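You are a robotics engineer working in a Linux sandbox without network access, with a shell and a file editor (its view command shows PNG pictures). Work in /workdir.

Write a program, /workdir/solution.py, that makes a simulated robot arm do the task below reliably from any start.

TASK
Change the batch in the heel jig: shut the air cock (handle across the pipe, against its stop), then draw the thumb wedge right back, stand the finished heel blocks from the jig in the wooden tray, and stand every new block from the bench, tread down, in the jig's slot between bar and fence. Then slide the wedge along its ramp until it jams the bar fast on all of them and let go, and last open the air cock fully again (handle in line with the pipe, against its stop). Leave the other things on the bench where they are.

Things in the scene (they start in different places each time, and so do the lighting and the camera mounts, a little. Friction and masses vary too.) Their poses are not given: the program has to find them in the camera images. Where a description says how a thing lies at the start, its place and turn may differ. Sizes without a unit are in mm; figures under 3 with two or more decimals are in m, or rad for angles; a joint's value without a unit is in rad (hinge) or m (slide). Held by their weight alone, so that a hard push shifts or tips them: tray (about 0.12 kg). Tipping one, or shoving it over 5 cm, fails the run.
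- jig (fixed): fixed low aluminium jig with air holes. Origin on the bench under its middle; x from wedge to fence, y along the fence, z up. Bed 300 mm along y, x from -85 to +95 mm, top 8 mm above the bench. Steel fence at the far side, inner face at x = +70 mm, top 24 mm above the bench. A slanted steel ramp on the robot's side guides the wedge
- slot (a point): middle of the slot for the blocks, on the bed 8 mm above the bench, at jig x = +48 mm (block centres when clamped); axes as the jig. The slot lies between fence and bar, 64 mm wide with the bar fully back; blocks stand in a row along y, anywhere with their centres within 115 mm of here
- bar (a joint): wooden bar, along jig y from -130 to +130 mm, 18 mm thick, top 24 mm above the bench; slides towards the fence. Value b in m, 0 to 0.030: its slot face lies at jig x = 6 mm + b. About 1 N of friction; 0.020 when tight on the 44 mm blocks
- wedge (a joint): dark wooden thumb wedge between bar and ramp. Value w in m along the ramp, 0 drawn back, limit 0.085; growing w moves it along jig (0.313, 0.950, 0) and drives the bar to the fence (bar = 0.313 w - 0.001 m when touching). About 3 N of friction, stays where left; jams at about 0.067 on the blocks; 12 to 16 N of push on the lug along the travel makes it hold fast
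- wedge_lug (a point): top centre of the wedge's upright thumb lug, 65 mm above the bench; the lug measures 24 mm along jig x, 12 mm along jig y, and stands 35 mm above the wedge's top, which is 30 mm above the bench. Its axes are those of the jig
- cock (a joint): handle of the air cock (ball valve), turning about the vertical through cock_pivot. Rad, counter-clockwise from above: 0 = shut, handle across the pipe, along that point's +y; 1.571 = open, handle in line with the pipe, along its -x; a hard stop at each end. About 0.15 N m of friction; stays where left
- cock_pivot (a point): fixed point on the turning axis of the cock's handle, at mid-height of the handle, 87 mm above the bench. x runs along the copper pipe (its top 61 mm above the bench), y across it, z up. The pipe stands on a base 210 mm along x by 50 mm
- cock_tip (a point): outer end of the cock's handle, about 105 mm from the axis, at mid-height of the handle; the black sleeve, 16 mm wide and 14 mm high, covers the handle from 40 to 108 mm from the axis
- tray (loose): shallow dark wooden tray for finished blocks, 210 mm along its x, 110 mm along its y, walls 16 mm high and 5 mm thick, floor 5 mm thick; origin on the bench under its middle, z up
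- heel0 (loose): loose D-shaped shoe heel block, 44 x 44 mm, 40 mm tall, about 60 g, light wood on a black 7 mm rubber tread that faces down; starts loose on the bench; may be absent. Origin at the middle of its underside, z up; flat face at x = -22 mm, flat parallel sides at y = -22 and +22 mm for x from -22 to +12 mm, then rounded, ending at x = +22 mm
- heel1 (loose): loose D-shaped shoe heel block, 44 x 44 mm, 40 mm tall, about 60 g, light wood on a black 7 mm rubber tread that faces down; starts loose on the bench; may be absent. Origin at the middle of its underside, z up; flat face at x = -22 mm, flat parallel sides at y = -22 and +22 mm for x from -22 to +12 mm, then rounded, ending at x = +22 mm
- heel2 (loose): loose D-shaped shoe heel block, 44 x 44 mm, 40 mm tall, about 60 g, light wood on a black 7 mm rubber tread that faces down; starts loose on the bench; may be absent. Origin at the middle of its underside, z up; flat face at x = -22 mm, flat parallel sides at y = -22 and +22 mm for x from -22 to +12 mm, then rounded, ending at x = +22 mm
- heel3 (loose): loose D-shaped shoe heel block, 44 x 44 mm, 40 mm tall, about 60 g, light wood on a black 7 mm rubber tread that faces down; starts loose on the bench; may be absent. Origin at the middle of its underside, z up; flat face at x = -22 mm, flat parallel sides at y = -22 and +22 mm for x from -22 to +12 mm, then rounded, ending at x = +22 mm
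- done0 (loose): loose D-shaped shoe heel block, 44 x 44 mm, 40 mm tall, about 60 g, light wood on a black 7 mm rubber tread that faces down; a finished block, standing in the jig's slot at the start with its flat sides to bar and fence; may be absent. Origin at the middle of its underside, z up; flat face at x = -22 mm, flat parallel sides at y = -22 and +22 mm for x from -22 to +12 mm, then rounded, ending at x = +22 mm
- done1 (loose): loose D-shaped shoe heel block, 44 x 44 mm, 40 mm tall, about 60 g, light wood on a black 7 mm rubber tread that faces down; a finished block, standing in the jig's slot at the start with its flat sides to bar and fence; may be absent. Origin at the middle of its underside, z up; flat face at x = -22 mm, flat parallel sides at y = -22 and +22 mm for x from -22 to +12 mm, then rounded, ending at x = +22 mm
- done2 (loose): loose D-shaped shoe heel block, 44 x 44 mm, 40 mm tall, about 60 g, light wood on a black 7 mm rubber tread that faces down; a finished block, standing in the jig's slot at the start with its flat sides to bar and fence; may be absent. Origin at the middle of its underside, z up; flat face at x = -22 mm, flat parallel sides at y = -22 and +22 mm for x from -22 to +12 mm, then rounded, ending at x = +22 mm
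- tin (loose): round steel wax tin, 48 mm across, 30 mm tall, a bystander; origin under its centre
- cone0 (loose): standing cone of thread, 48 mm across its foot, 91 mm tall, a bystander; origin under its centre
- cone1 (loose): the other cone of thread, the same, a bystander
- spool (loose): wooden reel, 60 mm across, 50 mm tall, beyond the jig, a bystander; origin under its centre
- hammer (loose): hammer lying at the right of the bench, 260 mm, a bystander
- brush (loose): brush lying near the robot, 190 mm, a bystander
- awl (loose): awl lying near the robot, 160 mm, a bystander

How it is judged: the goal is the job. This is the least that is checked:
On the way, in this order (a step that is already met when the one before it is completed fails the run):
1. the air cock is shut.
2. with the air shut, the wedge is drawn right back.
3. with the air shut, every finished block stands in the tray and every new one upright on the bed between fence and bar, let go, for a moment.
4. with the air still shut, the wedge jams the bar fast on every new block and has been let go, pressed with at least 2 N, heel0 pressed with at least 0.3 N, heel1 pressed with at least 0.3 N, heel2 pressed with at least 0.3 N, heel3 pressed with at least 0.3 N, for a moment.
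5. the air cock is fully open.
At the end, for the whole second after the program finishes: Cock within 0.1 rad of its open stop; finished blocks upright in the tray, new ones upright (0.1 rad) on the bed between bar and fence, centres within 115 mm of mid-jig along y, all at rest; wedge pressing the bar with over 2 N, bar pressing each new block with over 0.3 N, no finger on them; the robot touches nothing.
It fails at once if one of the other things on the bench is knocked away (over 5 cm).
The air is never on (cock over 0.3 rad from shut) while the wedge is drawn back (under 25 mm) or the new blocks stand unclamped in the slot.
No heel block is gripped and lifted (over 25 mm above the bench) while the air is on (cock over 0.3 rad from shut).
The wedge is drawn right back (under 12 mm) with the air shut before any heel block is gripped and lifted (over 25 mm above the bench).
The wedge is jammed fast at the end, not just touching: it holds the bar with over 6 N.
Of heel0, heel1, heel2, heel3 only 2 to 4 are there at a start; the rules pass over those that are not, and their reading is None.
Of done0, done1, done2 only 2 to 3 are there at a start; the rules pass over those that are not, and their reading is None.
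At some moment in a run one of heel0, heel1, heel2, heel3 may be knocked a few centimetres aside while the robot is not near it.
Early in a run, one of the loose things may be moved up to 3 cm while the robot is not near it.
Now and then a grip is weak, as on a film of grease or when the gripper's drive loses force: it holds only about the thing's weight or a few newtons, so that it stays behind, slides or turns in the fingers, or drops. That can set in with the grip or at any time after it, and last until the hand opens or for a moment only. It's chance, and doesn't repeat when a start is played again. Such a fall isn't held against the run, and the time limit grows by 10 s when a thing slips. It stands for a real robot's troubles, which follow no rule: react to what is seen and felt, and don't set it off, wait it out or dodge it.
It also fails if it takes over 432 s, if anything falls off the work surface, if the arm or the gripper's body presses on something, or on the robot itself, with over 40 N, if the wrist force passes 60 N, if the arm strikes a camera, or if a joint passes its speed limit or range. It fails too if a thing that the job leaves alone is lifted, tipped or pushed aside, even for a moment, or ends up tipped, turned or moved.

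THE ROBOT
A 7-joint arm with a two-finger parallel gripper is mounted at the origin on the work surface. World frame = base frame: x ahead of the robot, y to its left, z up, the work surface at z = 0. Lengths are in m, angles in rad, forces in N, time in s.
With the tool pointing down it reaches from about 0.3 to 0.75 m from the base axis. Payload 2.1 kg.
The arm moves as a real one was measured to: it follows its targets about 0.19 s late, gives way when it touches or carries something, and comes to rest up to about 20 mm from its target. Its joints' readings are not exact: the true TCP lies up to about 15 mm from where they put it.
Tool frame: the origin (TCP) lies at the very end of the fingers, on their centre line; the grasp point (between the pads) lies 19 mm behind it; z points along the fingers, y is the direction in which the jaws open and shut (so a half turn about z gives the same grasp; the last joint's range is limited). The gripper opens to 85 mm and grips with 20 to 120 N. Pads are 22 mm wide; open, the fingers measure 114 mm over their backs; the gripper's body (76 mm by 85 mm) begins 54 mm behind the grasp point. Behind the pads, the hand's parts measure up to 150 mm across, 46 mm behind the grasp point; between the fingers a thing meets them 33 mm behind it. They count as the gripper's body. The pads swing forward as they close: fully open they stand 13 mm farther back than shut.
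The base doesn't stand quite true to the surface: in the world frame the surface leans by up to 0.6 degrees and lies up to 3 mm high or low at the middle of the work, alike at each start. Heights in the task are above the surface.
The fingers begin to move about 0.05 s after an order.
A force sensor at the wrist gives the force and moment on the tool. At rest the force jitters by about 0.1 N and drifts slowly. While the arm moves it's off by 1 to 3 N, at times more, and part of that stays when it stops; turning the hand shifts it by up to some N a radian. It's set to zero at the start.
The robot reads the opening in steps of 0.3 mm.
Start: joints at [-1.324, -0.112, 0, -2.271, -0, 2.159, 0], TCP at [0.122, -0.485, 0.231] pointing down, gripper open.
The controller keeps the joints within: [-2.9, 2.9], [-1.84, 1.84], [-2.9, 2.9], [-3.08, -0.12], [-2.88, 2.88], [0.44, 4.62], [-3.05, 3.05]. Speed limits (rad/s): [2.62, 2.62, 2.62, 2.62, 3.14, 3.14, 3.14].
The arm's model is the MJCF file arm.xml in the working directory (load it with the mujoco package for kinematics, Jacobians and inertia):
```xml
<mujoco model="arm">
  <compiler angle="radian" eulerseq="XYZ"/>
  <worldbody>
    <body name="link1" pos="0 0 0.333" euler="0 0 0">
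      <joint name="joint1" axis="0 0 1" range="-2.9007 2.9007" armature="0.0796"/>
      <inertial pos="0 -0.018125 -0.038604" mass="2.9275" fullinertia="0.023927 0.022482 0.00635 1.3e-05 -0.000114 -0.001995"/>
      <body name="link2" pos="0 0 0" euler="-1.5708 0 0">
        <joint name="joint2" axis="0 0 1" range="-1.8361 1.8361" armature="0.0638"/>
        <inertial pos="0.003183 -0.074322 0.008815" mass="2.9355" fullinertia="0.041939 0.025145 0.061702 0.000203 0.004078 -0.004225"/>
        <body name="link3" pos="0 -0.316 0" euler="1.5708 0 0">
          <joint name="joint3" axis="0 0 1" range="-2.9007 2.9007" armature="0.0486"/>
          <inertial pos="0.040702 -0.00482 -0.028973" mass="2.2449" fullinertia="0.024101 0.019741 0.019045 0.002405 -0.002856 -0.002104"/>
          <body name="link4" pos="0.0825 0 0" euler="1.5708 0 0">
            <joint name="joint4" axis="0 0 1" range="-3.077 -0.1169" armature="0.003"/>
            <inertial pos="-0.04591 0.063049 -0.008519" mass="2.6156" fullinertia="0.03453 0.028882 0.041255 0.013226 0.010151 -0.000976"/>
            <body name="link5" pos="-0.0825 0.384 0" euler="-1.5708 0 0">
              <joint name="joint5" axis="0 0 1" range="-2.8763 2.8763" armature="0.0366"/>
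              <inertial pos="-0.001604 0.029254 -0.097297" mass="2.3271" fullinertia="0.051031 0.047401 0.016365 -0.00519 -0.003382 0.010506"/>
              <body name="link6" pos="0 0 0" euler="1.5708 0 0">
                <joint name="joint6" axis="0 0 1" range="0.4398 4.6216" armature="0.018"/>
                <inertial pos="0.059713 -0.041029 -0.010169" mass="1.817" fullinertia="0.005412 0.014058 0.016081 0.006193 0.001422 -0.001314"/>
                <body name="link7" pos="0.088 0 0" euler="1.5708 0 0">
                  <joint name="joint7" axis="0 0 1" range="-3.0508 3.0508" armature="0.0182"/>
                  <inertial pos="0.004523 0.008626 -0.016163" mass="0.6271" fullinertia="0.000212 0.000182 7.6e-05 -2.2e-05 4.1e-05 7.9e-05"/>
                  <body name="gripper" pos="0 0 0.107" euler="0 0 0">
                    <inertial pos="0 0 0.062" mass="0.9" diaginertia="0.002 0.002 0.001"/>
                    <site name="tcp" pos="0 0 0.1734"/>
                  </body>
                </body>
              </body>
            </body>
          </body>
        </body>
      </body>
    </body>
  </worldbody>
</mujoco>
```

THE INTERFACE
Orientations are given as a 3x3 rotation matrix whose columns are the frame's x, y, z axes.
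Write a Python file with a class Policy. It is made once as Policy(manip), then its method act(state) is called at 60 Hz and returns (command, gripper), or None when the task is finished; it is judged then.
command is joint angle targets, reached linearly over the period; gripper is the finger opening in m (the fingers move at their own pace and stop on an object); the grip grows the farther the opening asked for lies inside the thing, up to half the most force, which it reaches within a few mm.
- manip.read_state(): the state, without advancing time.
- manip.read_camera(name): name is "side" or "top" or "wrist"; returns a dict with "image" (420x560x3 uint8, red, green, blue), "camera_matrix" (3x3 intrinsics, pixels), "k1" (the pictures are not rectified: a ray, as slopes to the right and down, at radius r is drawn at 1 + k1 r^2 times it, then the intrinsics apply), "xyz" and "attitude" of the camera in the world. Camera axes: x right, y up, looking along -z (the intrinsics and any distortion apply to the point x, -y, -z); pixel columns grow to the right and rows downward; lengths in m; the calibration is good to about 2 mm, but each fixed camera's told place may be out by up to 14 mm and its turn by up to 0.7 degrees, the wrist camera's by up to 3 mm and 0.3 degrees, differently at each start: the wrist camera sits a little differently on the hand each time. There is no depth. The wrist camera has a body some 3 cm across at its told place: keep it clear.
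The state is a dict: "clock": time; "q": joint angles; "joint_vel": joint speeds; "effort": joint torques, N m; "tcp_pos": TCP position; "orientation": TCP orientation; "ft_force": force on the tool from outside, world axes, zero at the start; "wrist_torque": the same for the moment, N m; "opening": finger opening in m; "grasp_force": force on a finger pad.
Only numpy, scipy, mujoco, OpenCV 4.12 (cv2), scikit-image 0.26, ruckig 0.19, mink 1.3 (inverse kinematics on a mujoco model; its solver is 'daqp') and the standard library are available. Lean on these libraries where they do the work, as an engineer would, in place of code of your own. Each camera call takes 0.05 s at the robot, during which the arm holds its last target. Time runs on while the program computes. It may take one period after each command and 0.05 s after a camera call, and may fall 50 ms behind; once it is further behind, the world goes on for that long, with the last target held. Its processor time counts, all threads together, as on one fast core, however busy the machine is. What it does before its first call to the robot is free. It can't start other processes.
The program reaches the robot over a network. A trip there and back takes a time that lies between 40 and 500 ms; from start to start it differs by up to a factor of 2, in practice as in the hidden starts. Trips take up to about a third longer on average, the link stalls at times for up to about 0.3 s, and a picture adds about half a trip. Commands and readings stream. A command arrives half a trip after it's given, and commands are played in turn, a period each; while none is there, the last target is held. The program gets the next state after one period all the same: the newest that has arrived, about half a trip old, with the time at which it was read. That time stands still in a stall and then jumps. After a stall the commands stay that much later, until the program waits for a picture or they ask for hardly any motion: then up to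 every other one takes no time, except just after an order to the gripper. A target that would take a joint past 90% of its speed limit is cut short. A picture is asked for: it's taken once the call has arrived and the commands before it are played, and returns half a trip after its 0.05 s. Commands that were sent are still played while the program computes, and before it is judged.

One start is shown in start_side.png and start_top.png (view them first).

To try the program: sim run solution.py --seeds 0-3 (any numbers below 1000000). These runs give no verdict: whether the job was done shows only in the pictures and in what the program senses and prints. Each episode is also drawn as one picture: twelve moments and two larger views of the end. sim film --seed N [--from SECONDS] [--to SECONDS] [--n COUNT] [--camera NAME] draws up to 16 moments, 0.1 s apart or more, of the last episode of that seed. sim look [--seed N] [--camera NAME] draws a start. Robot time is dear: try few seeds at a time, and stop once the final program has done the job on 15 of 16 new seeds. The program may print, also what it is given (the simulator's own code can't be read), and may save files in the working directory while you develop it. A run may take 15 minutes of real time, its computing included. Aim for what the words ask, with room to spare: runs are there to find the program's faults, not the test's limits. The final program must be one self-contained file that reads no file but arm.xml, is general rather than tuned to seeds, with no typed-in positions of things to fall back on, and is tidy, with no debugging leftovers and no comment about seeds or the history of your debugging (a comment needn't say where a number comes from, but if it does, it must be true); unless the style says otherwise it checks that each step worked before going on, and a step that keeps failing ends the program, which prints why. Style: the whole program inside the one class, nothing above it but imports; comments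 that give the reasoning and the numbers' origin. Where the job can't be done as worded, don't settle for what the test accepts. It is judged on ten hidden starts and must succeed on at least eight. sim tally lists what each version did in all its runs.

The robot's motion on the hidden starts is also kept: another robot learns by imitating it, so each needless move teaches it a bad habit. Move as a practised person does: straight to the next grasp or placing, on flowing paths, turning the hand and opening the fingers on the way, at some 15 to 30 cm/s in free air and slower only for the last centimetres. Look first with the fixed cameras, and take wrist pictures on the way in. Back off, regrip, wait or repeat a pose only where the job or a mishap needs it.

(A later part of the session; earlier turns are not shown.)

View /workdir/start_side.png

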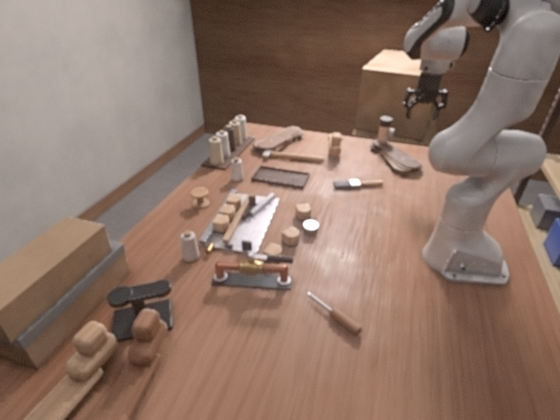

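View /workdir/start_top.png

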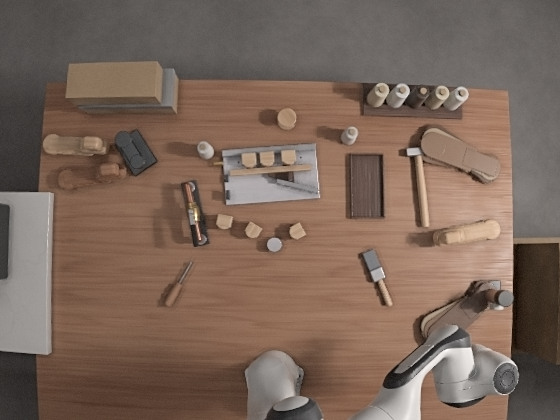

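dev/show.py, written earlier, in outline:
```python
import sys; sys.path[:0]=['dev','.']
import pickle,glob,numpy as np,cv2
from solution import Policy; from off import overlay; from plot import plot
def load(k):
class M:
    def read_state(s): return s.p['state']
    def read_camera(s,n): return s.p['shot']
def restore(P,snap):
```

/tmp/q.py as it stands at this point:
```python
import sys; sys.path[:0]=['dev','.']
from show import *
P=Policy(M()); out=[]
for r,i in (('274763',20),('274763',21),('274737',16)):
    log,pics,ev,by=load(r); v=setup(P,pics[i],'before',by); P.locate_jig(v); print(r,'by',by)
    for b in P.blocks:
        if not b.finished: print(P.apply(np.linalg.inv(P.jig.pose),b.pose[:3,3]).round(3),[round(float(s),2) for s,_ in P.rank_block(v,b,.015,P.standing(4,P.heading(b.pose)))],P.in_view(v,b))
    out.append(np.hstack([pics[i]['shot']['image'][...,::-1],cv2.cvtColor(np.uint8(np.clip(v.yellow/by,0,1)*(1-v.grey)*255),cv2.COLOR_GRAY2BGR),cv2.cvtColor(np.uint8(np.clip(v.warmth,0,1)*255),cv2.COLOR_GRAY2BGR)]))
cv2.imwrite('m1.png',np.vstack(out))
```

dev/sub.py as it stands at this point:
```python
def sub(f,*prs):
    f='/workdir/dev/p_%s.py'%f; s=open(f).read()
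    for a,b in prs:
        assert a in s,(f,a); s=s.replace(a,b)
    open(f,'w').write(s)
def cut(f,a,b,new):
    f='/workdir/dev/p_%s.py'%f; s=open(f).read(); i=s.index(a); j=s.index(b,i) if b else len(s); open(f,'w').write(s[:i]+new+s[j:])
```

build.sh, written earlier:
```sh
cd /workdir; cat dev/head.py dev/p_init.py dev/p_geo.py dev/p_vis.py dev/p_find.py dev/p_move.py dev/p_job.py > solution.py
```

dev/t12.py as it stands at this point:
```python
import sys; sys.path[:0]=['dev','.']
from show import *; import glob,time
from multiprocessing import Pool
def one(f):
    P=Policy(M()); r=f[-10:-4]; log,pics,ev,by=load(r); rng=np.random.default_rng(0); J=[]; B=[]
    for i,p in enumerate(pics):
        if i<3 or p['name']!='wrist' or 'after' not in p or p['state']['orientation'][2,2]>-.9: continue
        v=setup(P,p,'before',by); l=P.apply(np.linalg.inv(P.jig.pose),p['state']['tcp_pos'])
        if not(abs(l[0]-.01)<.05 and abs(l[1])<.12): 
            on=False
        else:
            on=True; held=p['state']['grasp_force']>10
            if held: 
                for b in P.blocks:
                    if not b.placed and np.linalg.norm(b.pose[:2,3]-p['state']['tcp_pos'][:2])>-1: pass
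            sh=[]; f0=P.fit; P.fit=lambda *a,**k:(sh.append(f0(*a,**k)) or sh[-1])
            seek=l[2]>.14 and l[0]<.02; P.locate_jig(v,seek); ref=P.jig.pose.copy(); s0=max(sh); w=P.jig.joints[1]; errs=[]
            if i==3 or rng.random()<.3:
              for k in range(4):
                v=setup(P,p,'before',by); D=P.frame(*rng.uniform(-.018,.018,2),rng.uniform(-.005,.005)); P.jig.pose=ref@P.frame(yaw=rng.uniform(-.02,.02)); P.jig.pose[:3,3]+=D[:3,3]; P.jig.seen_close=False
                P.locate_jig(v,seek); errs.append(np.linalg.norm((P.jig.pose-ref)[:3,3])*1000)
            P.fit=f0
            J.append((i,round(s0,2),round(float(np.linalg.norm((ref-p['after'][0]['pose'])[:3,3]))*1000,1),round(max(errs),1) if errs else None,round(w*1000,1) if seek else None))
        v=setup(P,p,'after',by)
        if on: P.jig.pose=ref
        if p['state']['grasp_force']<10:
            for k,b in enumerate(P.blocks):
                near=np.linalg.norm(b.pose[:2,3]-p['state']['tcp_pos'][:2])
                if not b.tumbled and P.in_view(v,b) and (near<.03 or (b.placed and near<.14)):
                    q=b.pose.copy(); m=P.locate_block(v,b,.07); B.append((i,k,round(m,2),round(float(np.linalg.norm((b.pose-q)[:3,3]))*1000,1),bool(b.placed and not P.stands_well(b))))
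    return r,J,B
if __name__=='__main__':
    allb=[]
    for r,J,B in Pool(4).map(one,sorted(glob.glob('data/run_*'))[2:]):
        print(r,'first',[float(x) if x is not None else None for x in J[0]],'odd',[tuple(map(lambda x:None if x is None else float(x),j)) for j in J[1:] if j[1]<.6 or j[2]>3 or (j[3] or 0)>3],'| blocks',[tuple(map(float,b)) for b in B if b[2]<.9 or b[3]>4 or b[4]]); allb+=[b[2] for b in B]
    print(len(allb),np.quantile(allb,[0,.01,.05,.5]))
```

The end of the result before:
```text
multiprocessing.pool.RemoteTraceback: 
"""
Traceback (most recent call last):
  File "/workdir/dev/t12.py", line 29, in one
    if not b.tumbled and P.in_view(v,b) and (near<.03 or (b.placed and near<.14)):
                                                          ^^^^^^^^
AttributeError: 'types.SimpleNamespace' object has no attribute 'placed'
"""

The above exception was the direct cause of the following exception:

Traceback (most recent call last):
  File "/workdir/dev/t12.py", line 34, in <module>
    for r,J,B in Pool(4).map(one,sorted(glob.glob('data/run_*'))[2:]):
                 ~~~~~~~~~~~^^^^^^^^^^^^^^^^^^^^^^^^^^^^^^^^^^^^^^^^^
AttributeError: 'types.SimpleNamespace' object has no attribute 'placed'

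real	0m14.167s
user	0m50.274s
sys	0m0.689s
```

```bash
cd /workdir && sed -i "s/sorted(glob.glob('data\/run_\*'))\[2:\]/sorted(glob.glob('data\/run_*'))[3:]/" dev/t12.py && time python dev/t12.py
```

```text
244807 first [3.0, 0.7099999785423279, 0.4, 0.4, 55.5] odd [] | blocks []
244829 first [3.0, 0.7099999785423279, 0.3, 0.3, 47.7] odd [(7.0, 0.6399999856948853, 10.0, 10.0, None)] | blocks [(15.0, 4.0, 1.2799999713897705, 7.5, 0.0)]
244835 first [3.0, 0.7400000095367432, 1.8, 0.3, 52.4] odd [] | blocks []
244863 first [3.0, 0.7799999713897705, 0.8, 0.3, 57.0] odd [] | blocks []
247729 first [3.0, 0.7799999713897705, 1.0, 0.3, 56.9] odd [] | blocks []
247740 first [3.0, 0.7200000286102295, 0.3, 0.3, 48.0] odd [(7.0, 0.6600000262260437, 10.3, 10.1, None)] | blocks [(16.0, 4.0, 1.2100000381469727, 8.0, 0.0)]
249357 first [3.0, 0.7799999713897705, 2.6, 0.2, 51.3] odd [] | blocks []
249417 first [3.0, 0.8100000023841858, 1.0, 0.2, 57.4] odd [] | blocks []
252149 first [3.0, 0.7799999713897705, 0.9, 0.3, 57.1] odd [] | blocks []
254013 first [3.0, 0.7400000095367432, 0.6, 0.2, 53.1] odd [] | blocks [(11.0, 2.0, 1.190000057220459, 5.1, 0.0)]
254081 first [3.0, 0.7799999713897705, 2.7, 0.2, 51.3] odd [] | blocks [(24.0, 4.0, 0.9399999976158142, 4.2, 0.0)]
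254084 first [3.0, 0.7699999809265137, 0.3, 0.2, 55.8] odd [(18.0, 0.75, 3.1, None, None)] | blocks [(14.0, 4.0, 0.0, 0.0, 0.0), (18.0, 2.0, 1.1399999856948853, 4.3, 0.0), (18.0, 4.0, 0.0, 0.0, 0.0), (19.0, 2.0, 1.2300000190734863, 4.1, 0.0), (19.0, 4.0, 0.0, 0.0, 0.0), (20.0, 4.0, 0.0, 0.0, 0.0), (21.0, 2.0, 0.9700000286102295, 4.8, 0.0), (21.0, 4.0, 0.0, 0.0, 0.0)]
258069 first [3.0, 0.7200000286102295, 1.4, 0.2, 45.2] odd [] | blocks [(8.0, 1.0, 0.8799999952316284, 0.1, 0.0), (10.0, 4.0, 0.8500000238418579, 66.0, 0.0), (25.0, 3.0, 0.9100000262260437, 11.1, 0.0)]
258088 first [3.0, 0.7699999809265137, 0.3, 0.2, 55.8] odd [] | blocks []
258119 first [3.0, 0.75, 0.7, 0.2, 53.0] odd [] | blocks []
258239 first [3.0, 0.7799999713897705, 1.5, 0.4, 50.2] odd [] | blocks []
263958 first [3.0, 0.75, 0.1, 0.2, 53.1] odd [] | blocks [(22.0, 5.0, 1.0299999713897705, 8.9, 0.0)]
263969 first [3.0, 0.7699999809265137, 0.0, 0.2, 55.7] odd [] | blocks []
263971 first [3.0, 0.7900000214576721, 2.2, 0.3, 52.0] odd [] | blocks []
263989 first [3.0, 0.7699999809265137, 0.1, 0.4, 50.1] odd [] | blocks []
271281 first [3.0, 0.800000011920929, 0.2, 0.1, 49.0] odd [] | blocks []
274732 first [3.0, 0.75, 11.8, 0.2, 47.2] odd [(4.0, 0.800000011920929, 13.5, None, -1.5), (5.0, 0.800000011920929, 14.5, None, -1.7), (6.0, 0.7900000214576721, 14.5, 0.1, -1.2)] | blocks []
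274737 first [3.0, 0.75, 24.6, 0.2, 50.6] odd [] | blocks []
274763 first [3.0, 0.75, 0.1, 0.2, 44.9] odd [(19.0, 0.5799999833106995, 0.0, None, None)] | blocks [(9.0, 0.0, 0.8799999952316284, 1.5, 0.0), (14.0, 3.0, 0.8799999952316284, 0.0, 0.0)]
330 [0.         0.         0.95350001 1.185     ]

real	0m17.189s
user	0m52.961s
sys	0m0.523s
```

```bash
cd /workdir && cat > /tmp/q.py <<'E'
import sys; sys.path[:0]=['dev','.']
from show import *
P=Policy(M()); out=[]
for r,i in (('244829',7),('274763',19)):
    log,pics,ev,by=load(r); v=setup(P,pics[i],'after',by); out.append(overlay(P,v,pics[i]['shot']['image'],[P.jig],2)[:,200:950])
    v=setup(P,pics[i],'before',by); print(P.jig.pose[:3,3]); f0=P.fit; P.fit=lambda *a,**k:(s:=f0(*a,**k),print(s,P.jig.pose[:3,3]))[0]; P.locate_jig(v); P.fit=f0; out.append(overlay(P,v,pics[i]['shot']['image'],[P.jig],2)[:,200:950])
cv2.imwrite('m1.png',np.vstack([np.hstack(out[:2]),np.hstack(out[2:])]))
E
python /tmp/q.py
```

View /workdir/m1.png

```text
[ 0.64947014 -0.12384274  0.00373721]
0.5481898 [ 0.64807732 -0.1245254   0.00272281]
0.64497256 [ 0.64749461 -0.11456842  0.00244422]
[ 0.66162462 -0.01719271  0.00327983]
0.5826071 [ 0.66117684 -0.01512921  0.00289098]
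0.5274975 [ 0.66105174 -0.03084439  0.0028965 ]
```

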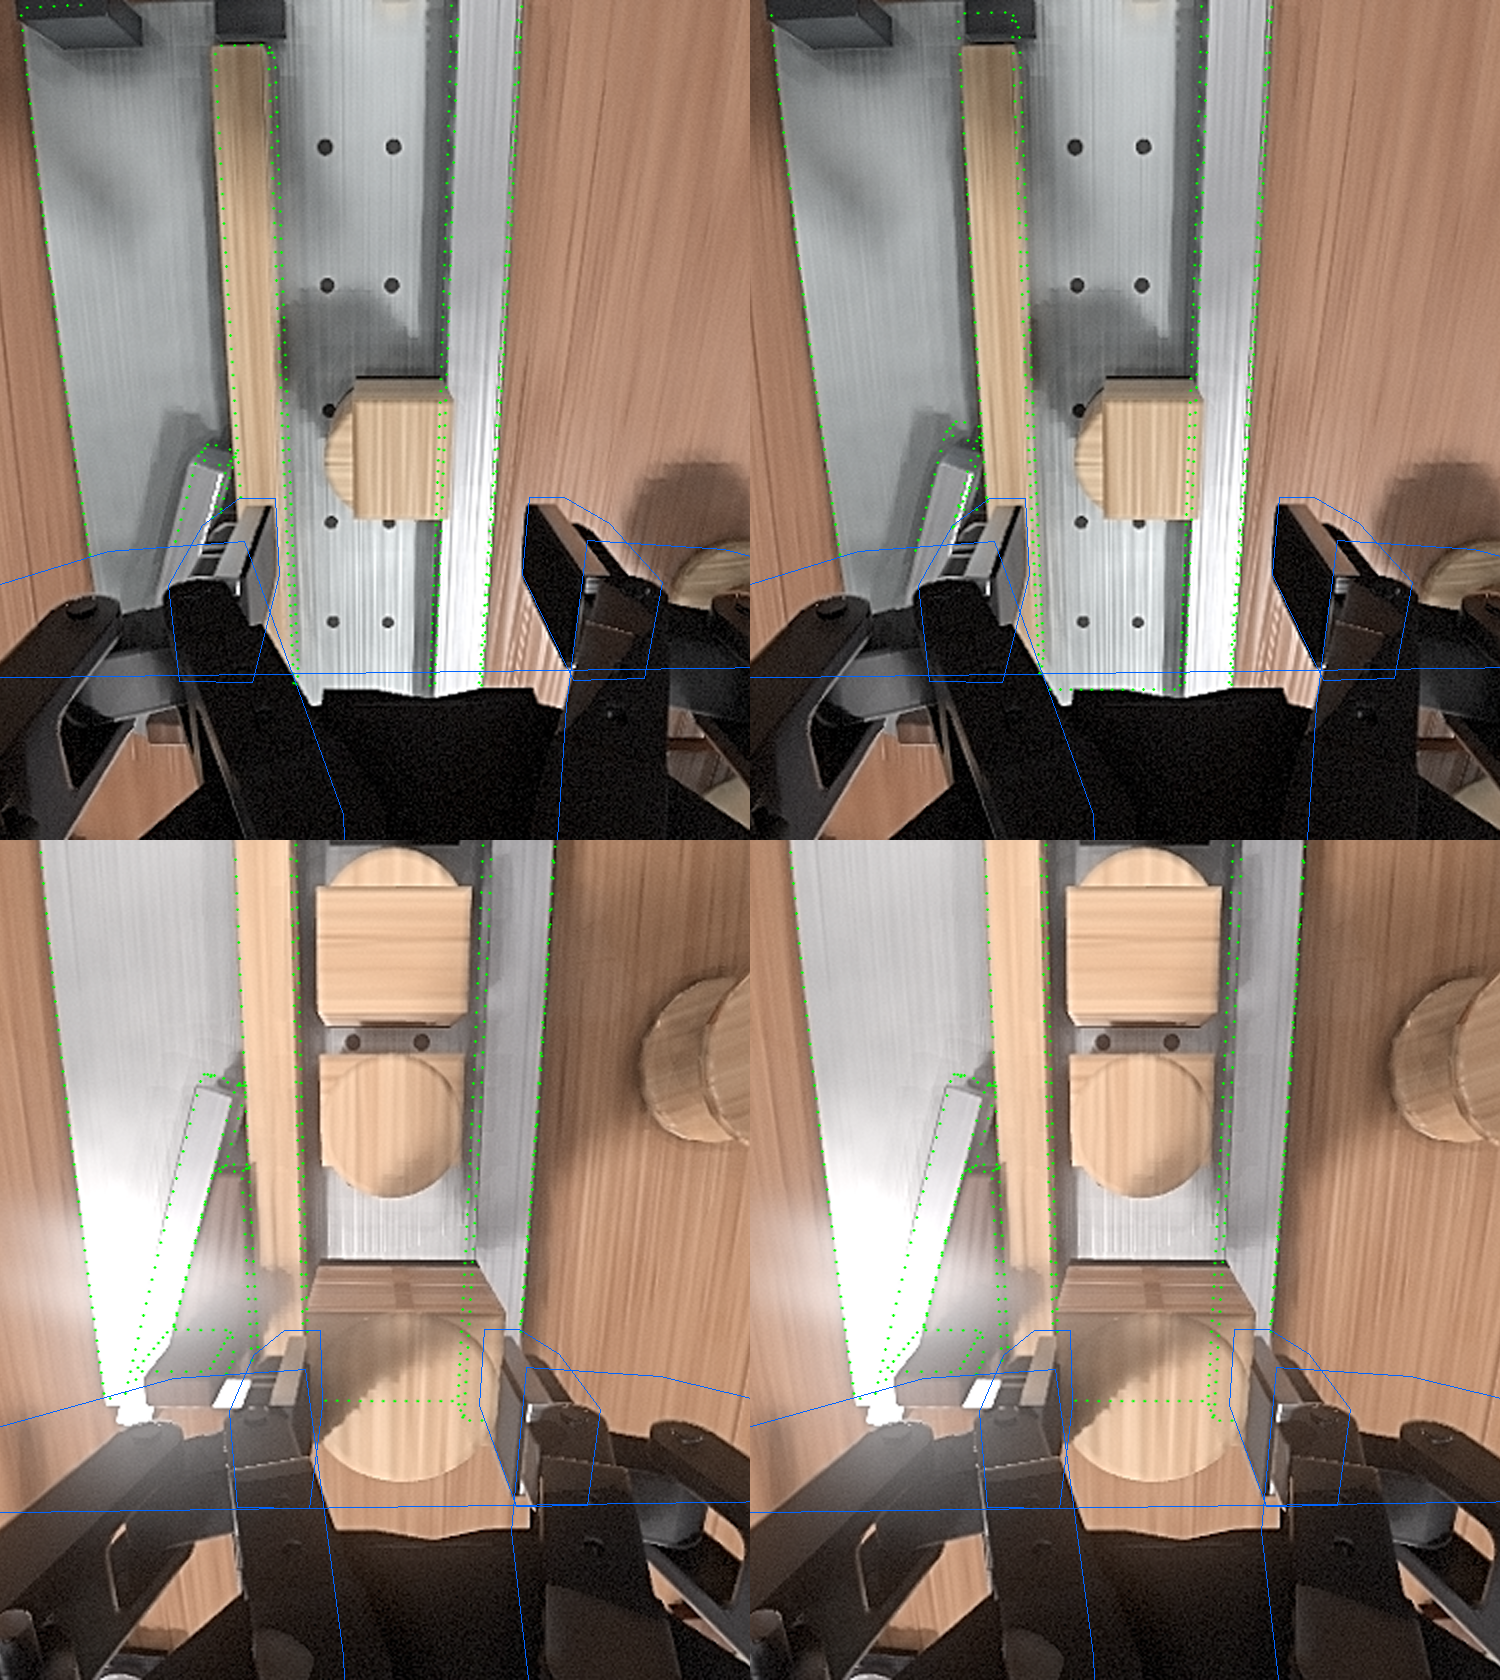

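```bash
cd /workdir && grep -n "def locate_jig" -A48 dev/p_find.py; grep -n "locate_jig" dev/p_*.py; cat dev/t12.py
```

```text
297:    def locate_jig(self, view, seek_wedge=False):
298-        jig = self.jig
299-        before = jig.pose.copy()
300-        in_jig = [b for b in self.blocks if self.over(jig, b.pose[:3, 3], self.bed)
301-                  and b.pose[2, 3] < jig.pose[2, 3] + 0.05]
302-        blocks = self.bodies(*self.blocks)
303-        doubt, tried = [0.004, 0.004, 0.005, 0.006, 0.006, 0.015, 0.002, 0.004], []
304-        # The joints' error changes with the hand's lean, so even a known jig may need a wide search.
305-        for wide in (False, True) if jig.seen_close else (True,):
306-            jig.pose = before
307-            if wide:
308-                self.spot_jig(view)
309-            shift = jig.pose @ np.linalg.inv(before)
310-            beside = [(part, shift @ pose) for part, pose in blocks]
311-            if seek_wedge:
312-                self.locate_wedge(view, beside)
313-            self.scan_joint(view, jig, 0, np.arange(0, 0.023, 0.002), [self.bar],
314-                            1 - view.grey, beside + self.bodies(jig)[-2:], self.bed)
315-            share = self.fit(view, jig, doubt, beside, reaches=(9, 6, 4, 3, 2) if wide else (4, 3, 2))
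316-            if seek_wedge:
317-                # Again on the fitted jig: 3 mm of error sideways reads as 10 mm of the wedge's travel.
318-                self.locate_wedge(view, beside)
319-                share = self.fit(view, jig, doubt, beside, reaches=(3, 2))
320-            tried.append((share, jig.pose, jig.joints.copy()))
321-            if share > 0.62:
322-                break
323-        share, jig.pose, jig.joints = max(tried, key=itemgetter(0))
324-        if share < 0.3:
325-            jig.pose = before
326-            return False
327-        self.carry_over(jig, before, in_jig)
328-        self.bar_pushed = False
329-        if not jig.seen_close:
330-            jig.seen_close = True
331-            rest = [t for t in self.things() if not any(t is k for k in [jig, self.cock] + in_jig)]
332-            self.top_correction = self.carry_over(jig, before, rest) @ self.top_correction
333-        return True
334-
335-    def locate_tray(self, view, others):
336-        tray = self.tray
337-        before = tray.pose.copy()
338-        self.spot_tray(view, 0.05, np.arange(-0.3, 0.31, 0.04))
339-        self.spot_tray(view, 0.008, np.arange(-0.04, 0.05, 0.02), 0.0015)
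340-        doubt = [0.004, 0.004, 0.0005 if tray.seen_close else 0.004, 0.004, 0.004, 0.03]
341-        if self.fit(view, tray, doubt, self.bodies(*others), reaches=(3, 2, 2)) < 0.25:
342-            tray.pose = before
343-            return False
344-        tray.seen_close = True
345-        return True
dev/p_find.py:297:    def locate_jig(self, view, seek_wedge=False):
dev/p_job.py:64:            if self.locate_jig(view, seek_wedge):
dev/p_job.py:311:                self.locate_jig(view)
dev/p_job.py:410:        if not (self.locate_tray(view, self.blocks) if block.finished else self.locate_jig(view)):
import sys; sys.path[:0]=['dev','.']
from show import *; import glob,time
from multiprocessing import Pool
def one(f):
    P=Policy(M()); r=f[-10:-4]; log,pics,ev,by=load(r); rng=np.random.default_rng(0); J=[]; B=[]
    for i,p in enumerate(pics):
        if i<3 or p['name']!='wrist' or 'after' not in p or p['state']['orientation'][2,2]>-.9: continue
        v=setup(P,p,'before',by); l=P.apply(np.linalg.inv(P.jig.pose),p['state']['tcp_pos'])
        if not(abs(l[0]-.01)<.05 and abs(l[1])<.12): 
            on=False
        else:
            on=True; held=p['state']['grasp_force']>10
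            if held: 
                for b in P.blocks:
                    if not b.placed and np.linalg.norm(b.pose[:2,3]-p['state']['tcp_pos'][:2])>-1: pass
            sh=[]; f0=P.fit; P.fit=lambda *a,**k:(sh.append(f0(*a,**k)) or sh[-1])
            seek=l[2]>.14 and l[0]<.02; P.locate_jig(v,seek); ref=P.jig.pose.copy(); s0=max(sh); w=P.jig.joints[1]; errs=[]
            if i==3 or rng.random()<.3:
              for k in range(4):
                v=setup(P,p,'before',by); D=P.frame(*rng.uniform(-.018,.018,2),rng.uniform(-.005,.005)); P.jig.pose=ref@P.frame(yaw=rng.uniform(-.02,.02)); P.jig.pose[:3,3]+=D[:3,3]; P.jig.seen_close=False
                P.locate_jig(v,seek); errs.append(np.linalg.norm((P.jig.pose-ref)[:3,3])*1000)
            P.fit=f0
            J.append((i,round(s0,2),round(float(np.linalg.norm((ref-p['after'][0]['pose'])[:3,3]))*1000,1),round(max(errs),1) if errs else None,round(w*1000,1) if seek else None))
        v=setup(P,p,'after',by)
        if on: P.jig.pose=ref
        if p['state']['grasp_force']<10:
            for k,b in enumerate(P.blocks):
                near=np.linalg.norm(b.pose[:2,3]-p['state']['tcp_pos'][:2])
                if not b.tumbled and P.in_view(v,b) and (near<.03 or (b.placed and near<.14)):
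                    q=b.pose.copy(); m=P.locate_block(v,b,.07); B.append((i,k,round(m,2),round(float(np.linalg.norm((b.pose-q)[:3,3]))*1000,1),bool(b.placed and not P.stands_well(b))))
    return r,J,B
if __name__=='__main__':
    allb=[]
    for r,J,B in Pool(4).map(one,sorted(glob.glob('data/run_*'))[3:]):
        print(r,'first',[float(x) if x is not None else None for x in J[0]],'odd',[tuple(map(lambda x:None if x is None else float(x),j)) for j in J[1:] if j[1]<.6 or j[2]>3 or (j[3] or 0)>3],'| blocks',[tuple(map(float,b)) for b in B if b[2]<.9 or b[3]>4 or b[4]]); allb+=[b[2] for b in B]
    print(len(allb),np.quantile(allb,[0,.01,.05,.5]))
```

```bash
cd /workdir && cat > /tmp/e.py <<'E'
import sys; sys.path.insert(0,'dev'); from sub import *
sub('find',("""        # The joints' error changes with the hand's lean, so even a known jig may need a wide search.
""","""        # The joints' error changes with the hand's lean, so even a known jig may need a wide search. That
        # must be clearly better to count: from close by, with the jig's ends out of view, it can slip along.
"""),
("""            tried.append((share, jig.pose, jig.joints.copy()))
            if share > 0.62:
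                break
        share, jig.pose, jig.joints = max(tried, key=itemgetter(0))
""","""            tried.append((share - 0.12 * wide, share, jig.pose, jig.joints.copy()))
            if share > (0.62 if seek_wedge else 0.5):
                break
        _, share, jig.pose, jig.joints = max(tried, key=itemgetter(0))
"""))
E
python /tmp/e.py && sh dev/build.sh && awk 'length>110' solution.py; python dev/t12.py
```

```text
244807 first [3.0, 0.7099999785423279, 0.4, 0.4, 55.5] odd [] | blocks []
244829 first [3.0, 0.7099999785423279, 0.3, 0.3, 47.7] odd [(7.0, 0.550000011920929, 0.0, 10.3, None)] | blocks [(15.0, 4.0, 1.2799999713897705, 7.5, 0.0)]
244835 first [3.0, 0.7400000095367432, 1.8, 0.3, 52.4] odd [] | blocks []
244863 first [3.0, 0.7799999713897705, 0.8, 0.3, 57.0] odd [] | blocks []
247729 first [3.0, 0.7799999713897705, 1.0, 0.3, 56.9] odd [] | blocks []
247740 first [3.0, 0.7200000286102295, 0.3, 0.3, 48.0] odd [(7.0, 0.550000011920929, 0.0, 10.3, None)] | blocks [(16.0, 4.0, 1.2100000381469727, 8.0, 0.0)]
249357 first [3.0, 0.7799999713897705, 2.6, 0.2, 51.3] odd [] | blocks []
249417 first [3.0, 0.8100000023841858, 1.0, 0.2, 57.4] odd [] | blocks []
252149 first [3.0, 0.7799999713897705, 0.9, 0.3, 57.1] odd [] | blocks []
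254013 first [3.0, 0.7400000095367432, 0.6, 0.2, 53.1] odd [] | blocks [(11.0, 2.0, 1.190000057220459, 5.1, 0.0)]
254081 first [3.0, 0.7799999713897705, 2.7, 0.2, 51.3] odd [] | blocks [(24.0, 4.0, 0.9399999976158142, 4.2, 0.0)]
254084 first [3.0, 0.7699999809265137, 0.3, 0.2, 55.8] odd [(18.0, 0.75, 3.1, None, None)] | blocks [(14.0, 4.0, 0.0, 0.0, 0.0), (18.0, 2.0, 1.1399999856948853, 4.3, 0.0), (18.0, 4.0, 0.0, 0.0, 0.0), (19.0, 2.0, 1.2300000190734863, 4.1, 0.0), (19.0, 4.0, 0.0, 0.0, 0.0), (20.0, 4.0, 0.0, 0.0, 0.0), (21.0, 2.0, 0.9700000286102295, 4.8, 0.0), (21.0, 4.0, 0.0, 0.0, 0.0)]
258069 first [3.0, 0.7200000286102295, 1.4, 0.2, 45.2] odd [] | blocks [(8.0, 1.0, 0.8799999952316284, 0.1, 0.0), (10.0, 4.0, 0.8500000238418579, 66.0, 0.0), (25.0, 3.0, 0.9100000262260437, 11.1, 0.0)]
258088 first [3.0, 0.7699999809265137, 0.3, 0.2, 55.8] odd [] | blocks []
258119 first [3.0, 0.75, 0.7, 0.2, 53.0] odd [] | blocks []
258239 first [3.0, 0.7799999713897705, 1.5, 0.4, 50.2] odd [] | blocks []
263958 first [3.0, 0.75, 0.1, 0.2, 53.1] odd [] | blocks [(22.0, 5.0, 1.0299999713897705, 8.9, 0.0)]
263969 first [3.0, 0.7699999809265137, 0.0, 0.2, 55.7] odd [] | blocks []
263971 first [3.0, 0.7900000214576721, 2.2, 0.3, 52.0] odd [] | blocks []
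263989 first [3.0, 0.7699999809265137, 0.1, 0.4, 50.1] odd [(23.0, 0.550000011920929, 0.1, None, None)] | blocks []
271281 first [3.0, 0.800000011920929, 0.2, 0.1, 49.0] odd [] | blocks []
274732 first [3.0, 0.75, 11.8, 0.2, 47.2] odd [(4.0, 0.800000011920929, 13.5, None, -1.5), (5.0, 0.800000011920929, 14.5, None, -1.7), (6.0, 0.7900000214576721, 14.5, 0.1, -1.2)] | blocks []
274737 first [3.0, 0.75, 24.6, 0.2, 50.6] odd [] | blocks []
274763 first [3.0, 0.75, 0.1, 0.2, 44.9] odd [(19.0, 0.5799999833106995, 0.0, None, None)] | blocks [(9.0, 0.0, 0.8799999952316284, 1.5, 0.0), (14.0, 3.0, 0.8799999952316284, 0.0, 0.0)]
330 [0.         0.         0.95350001 1.185     ]
```

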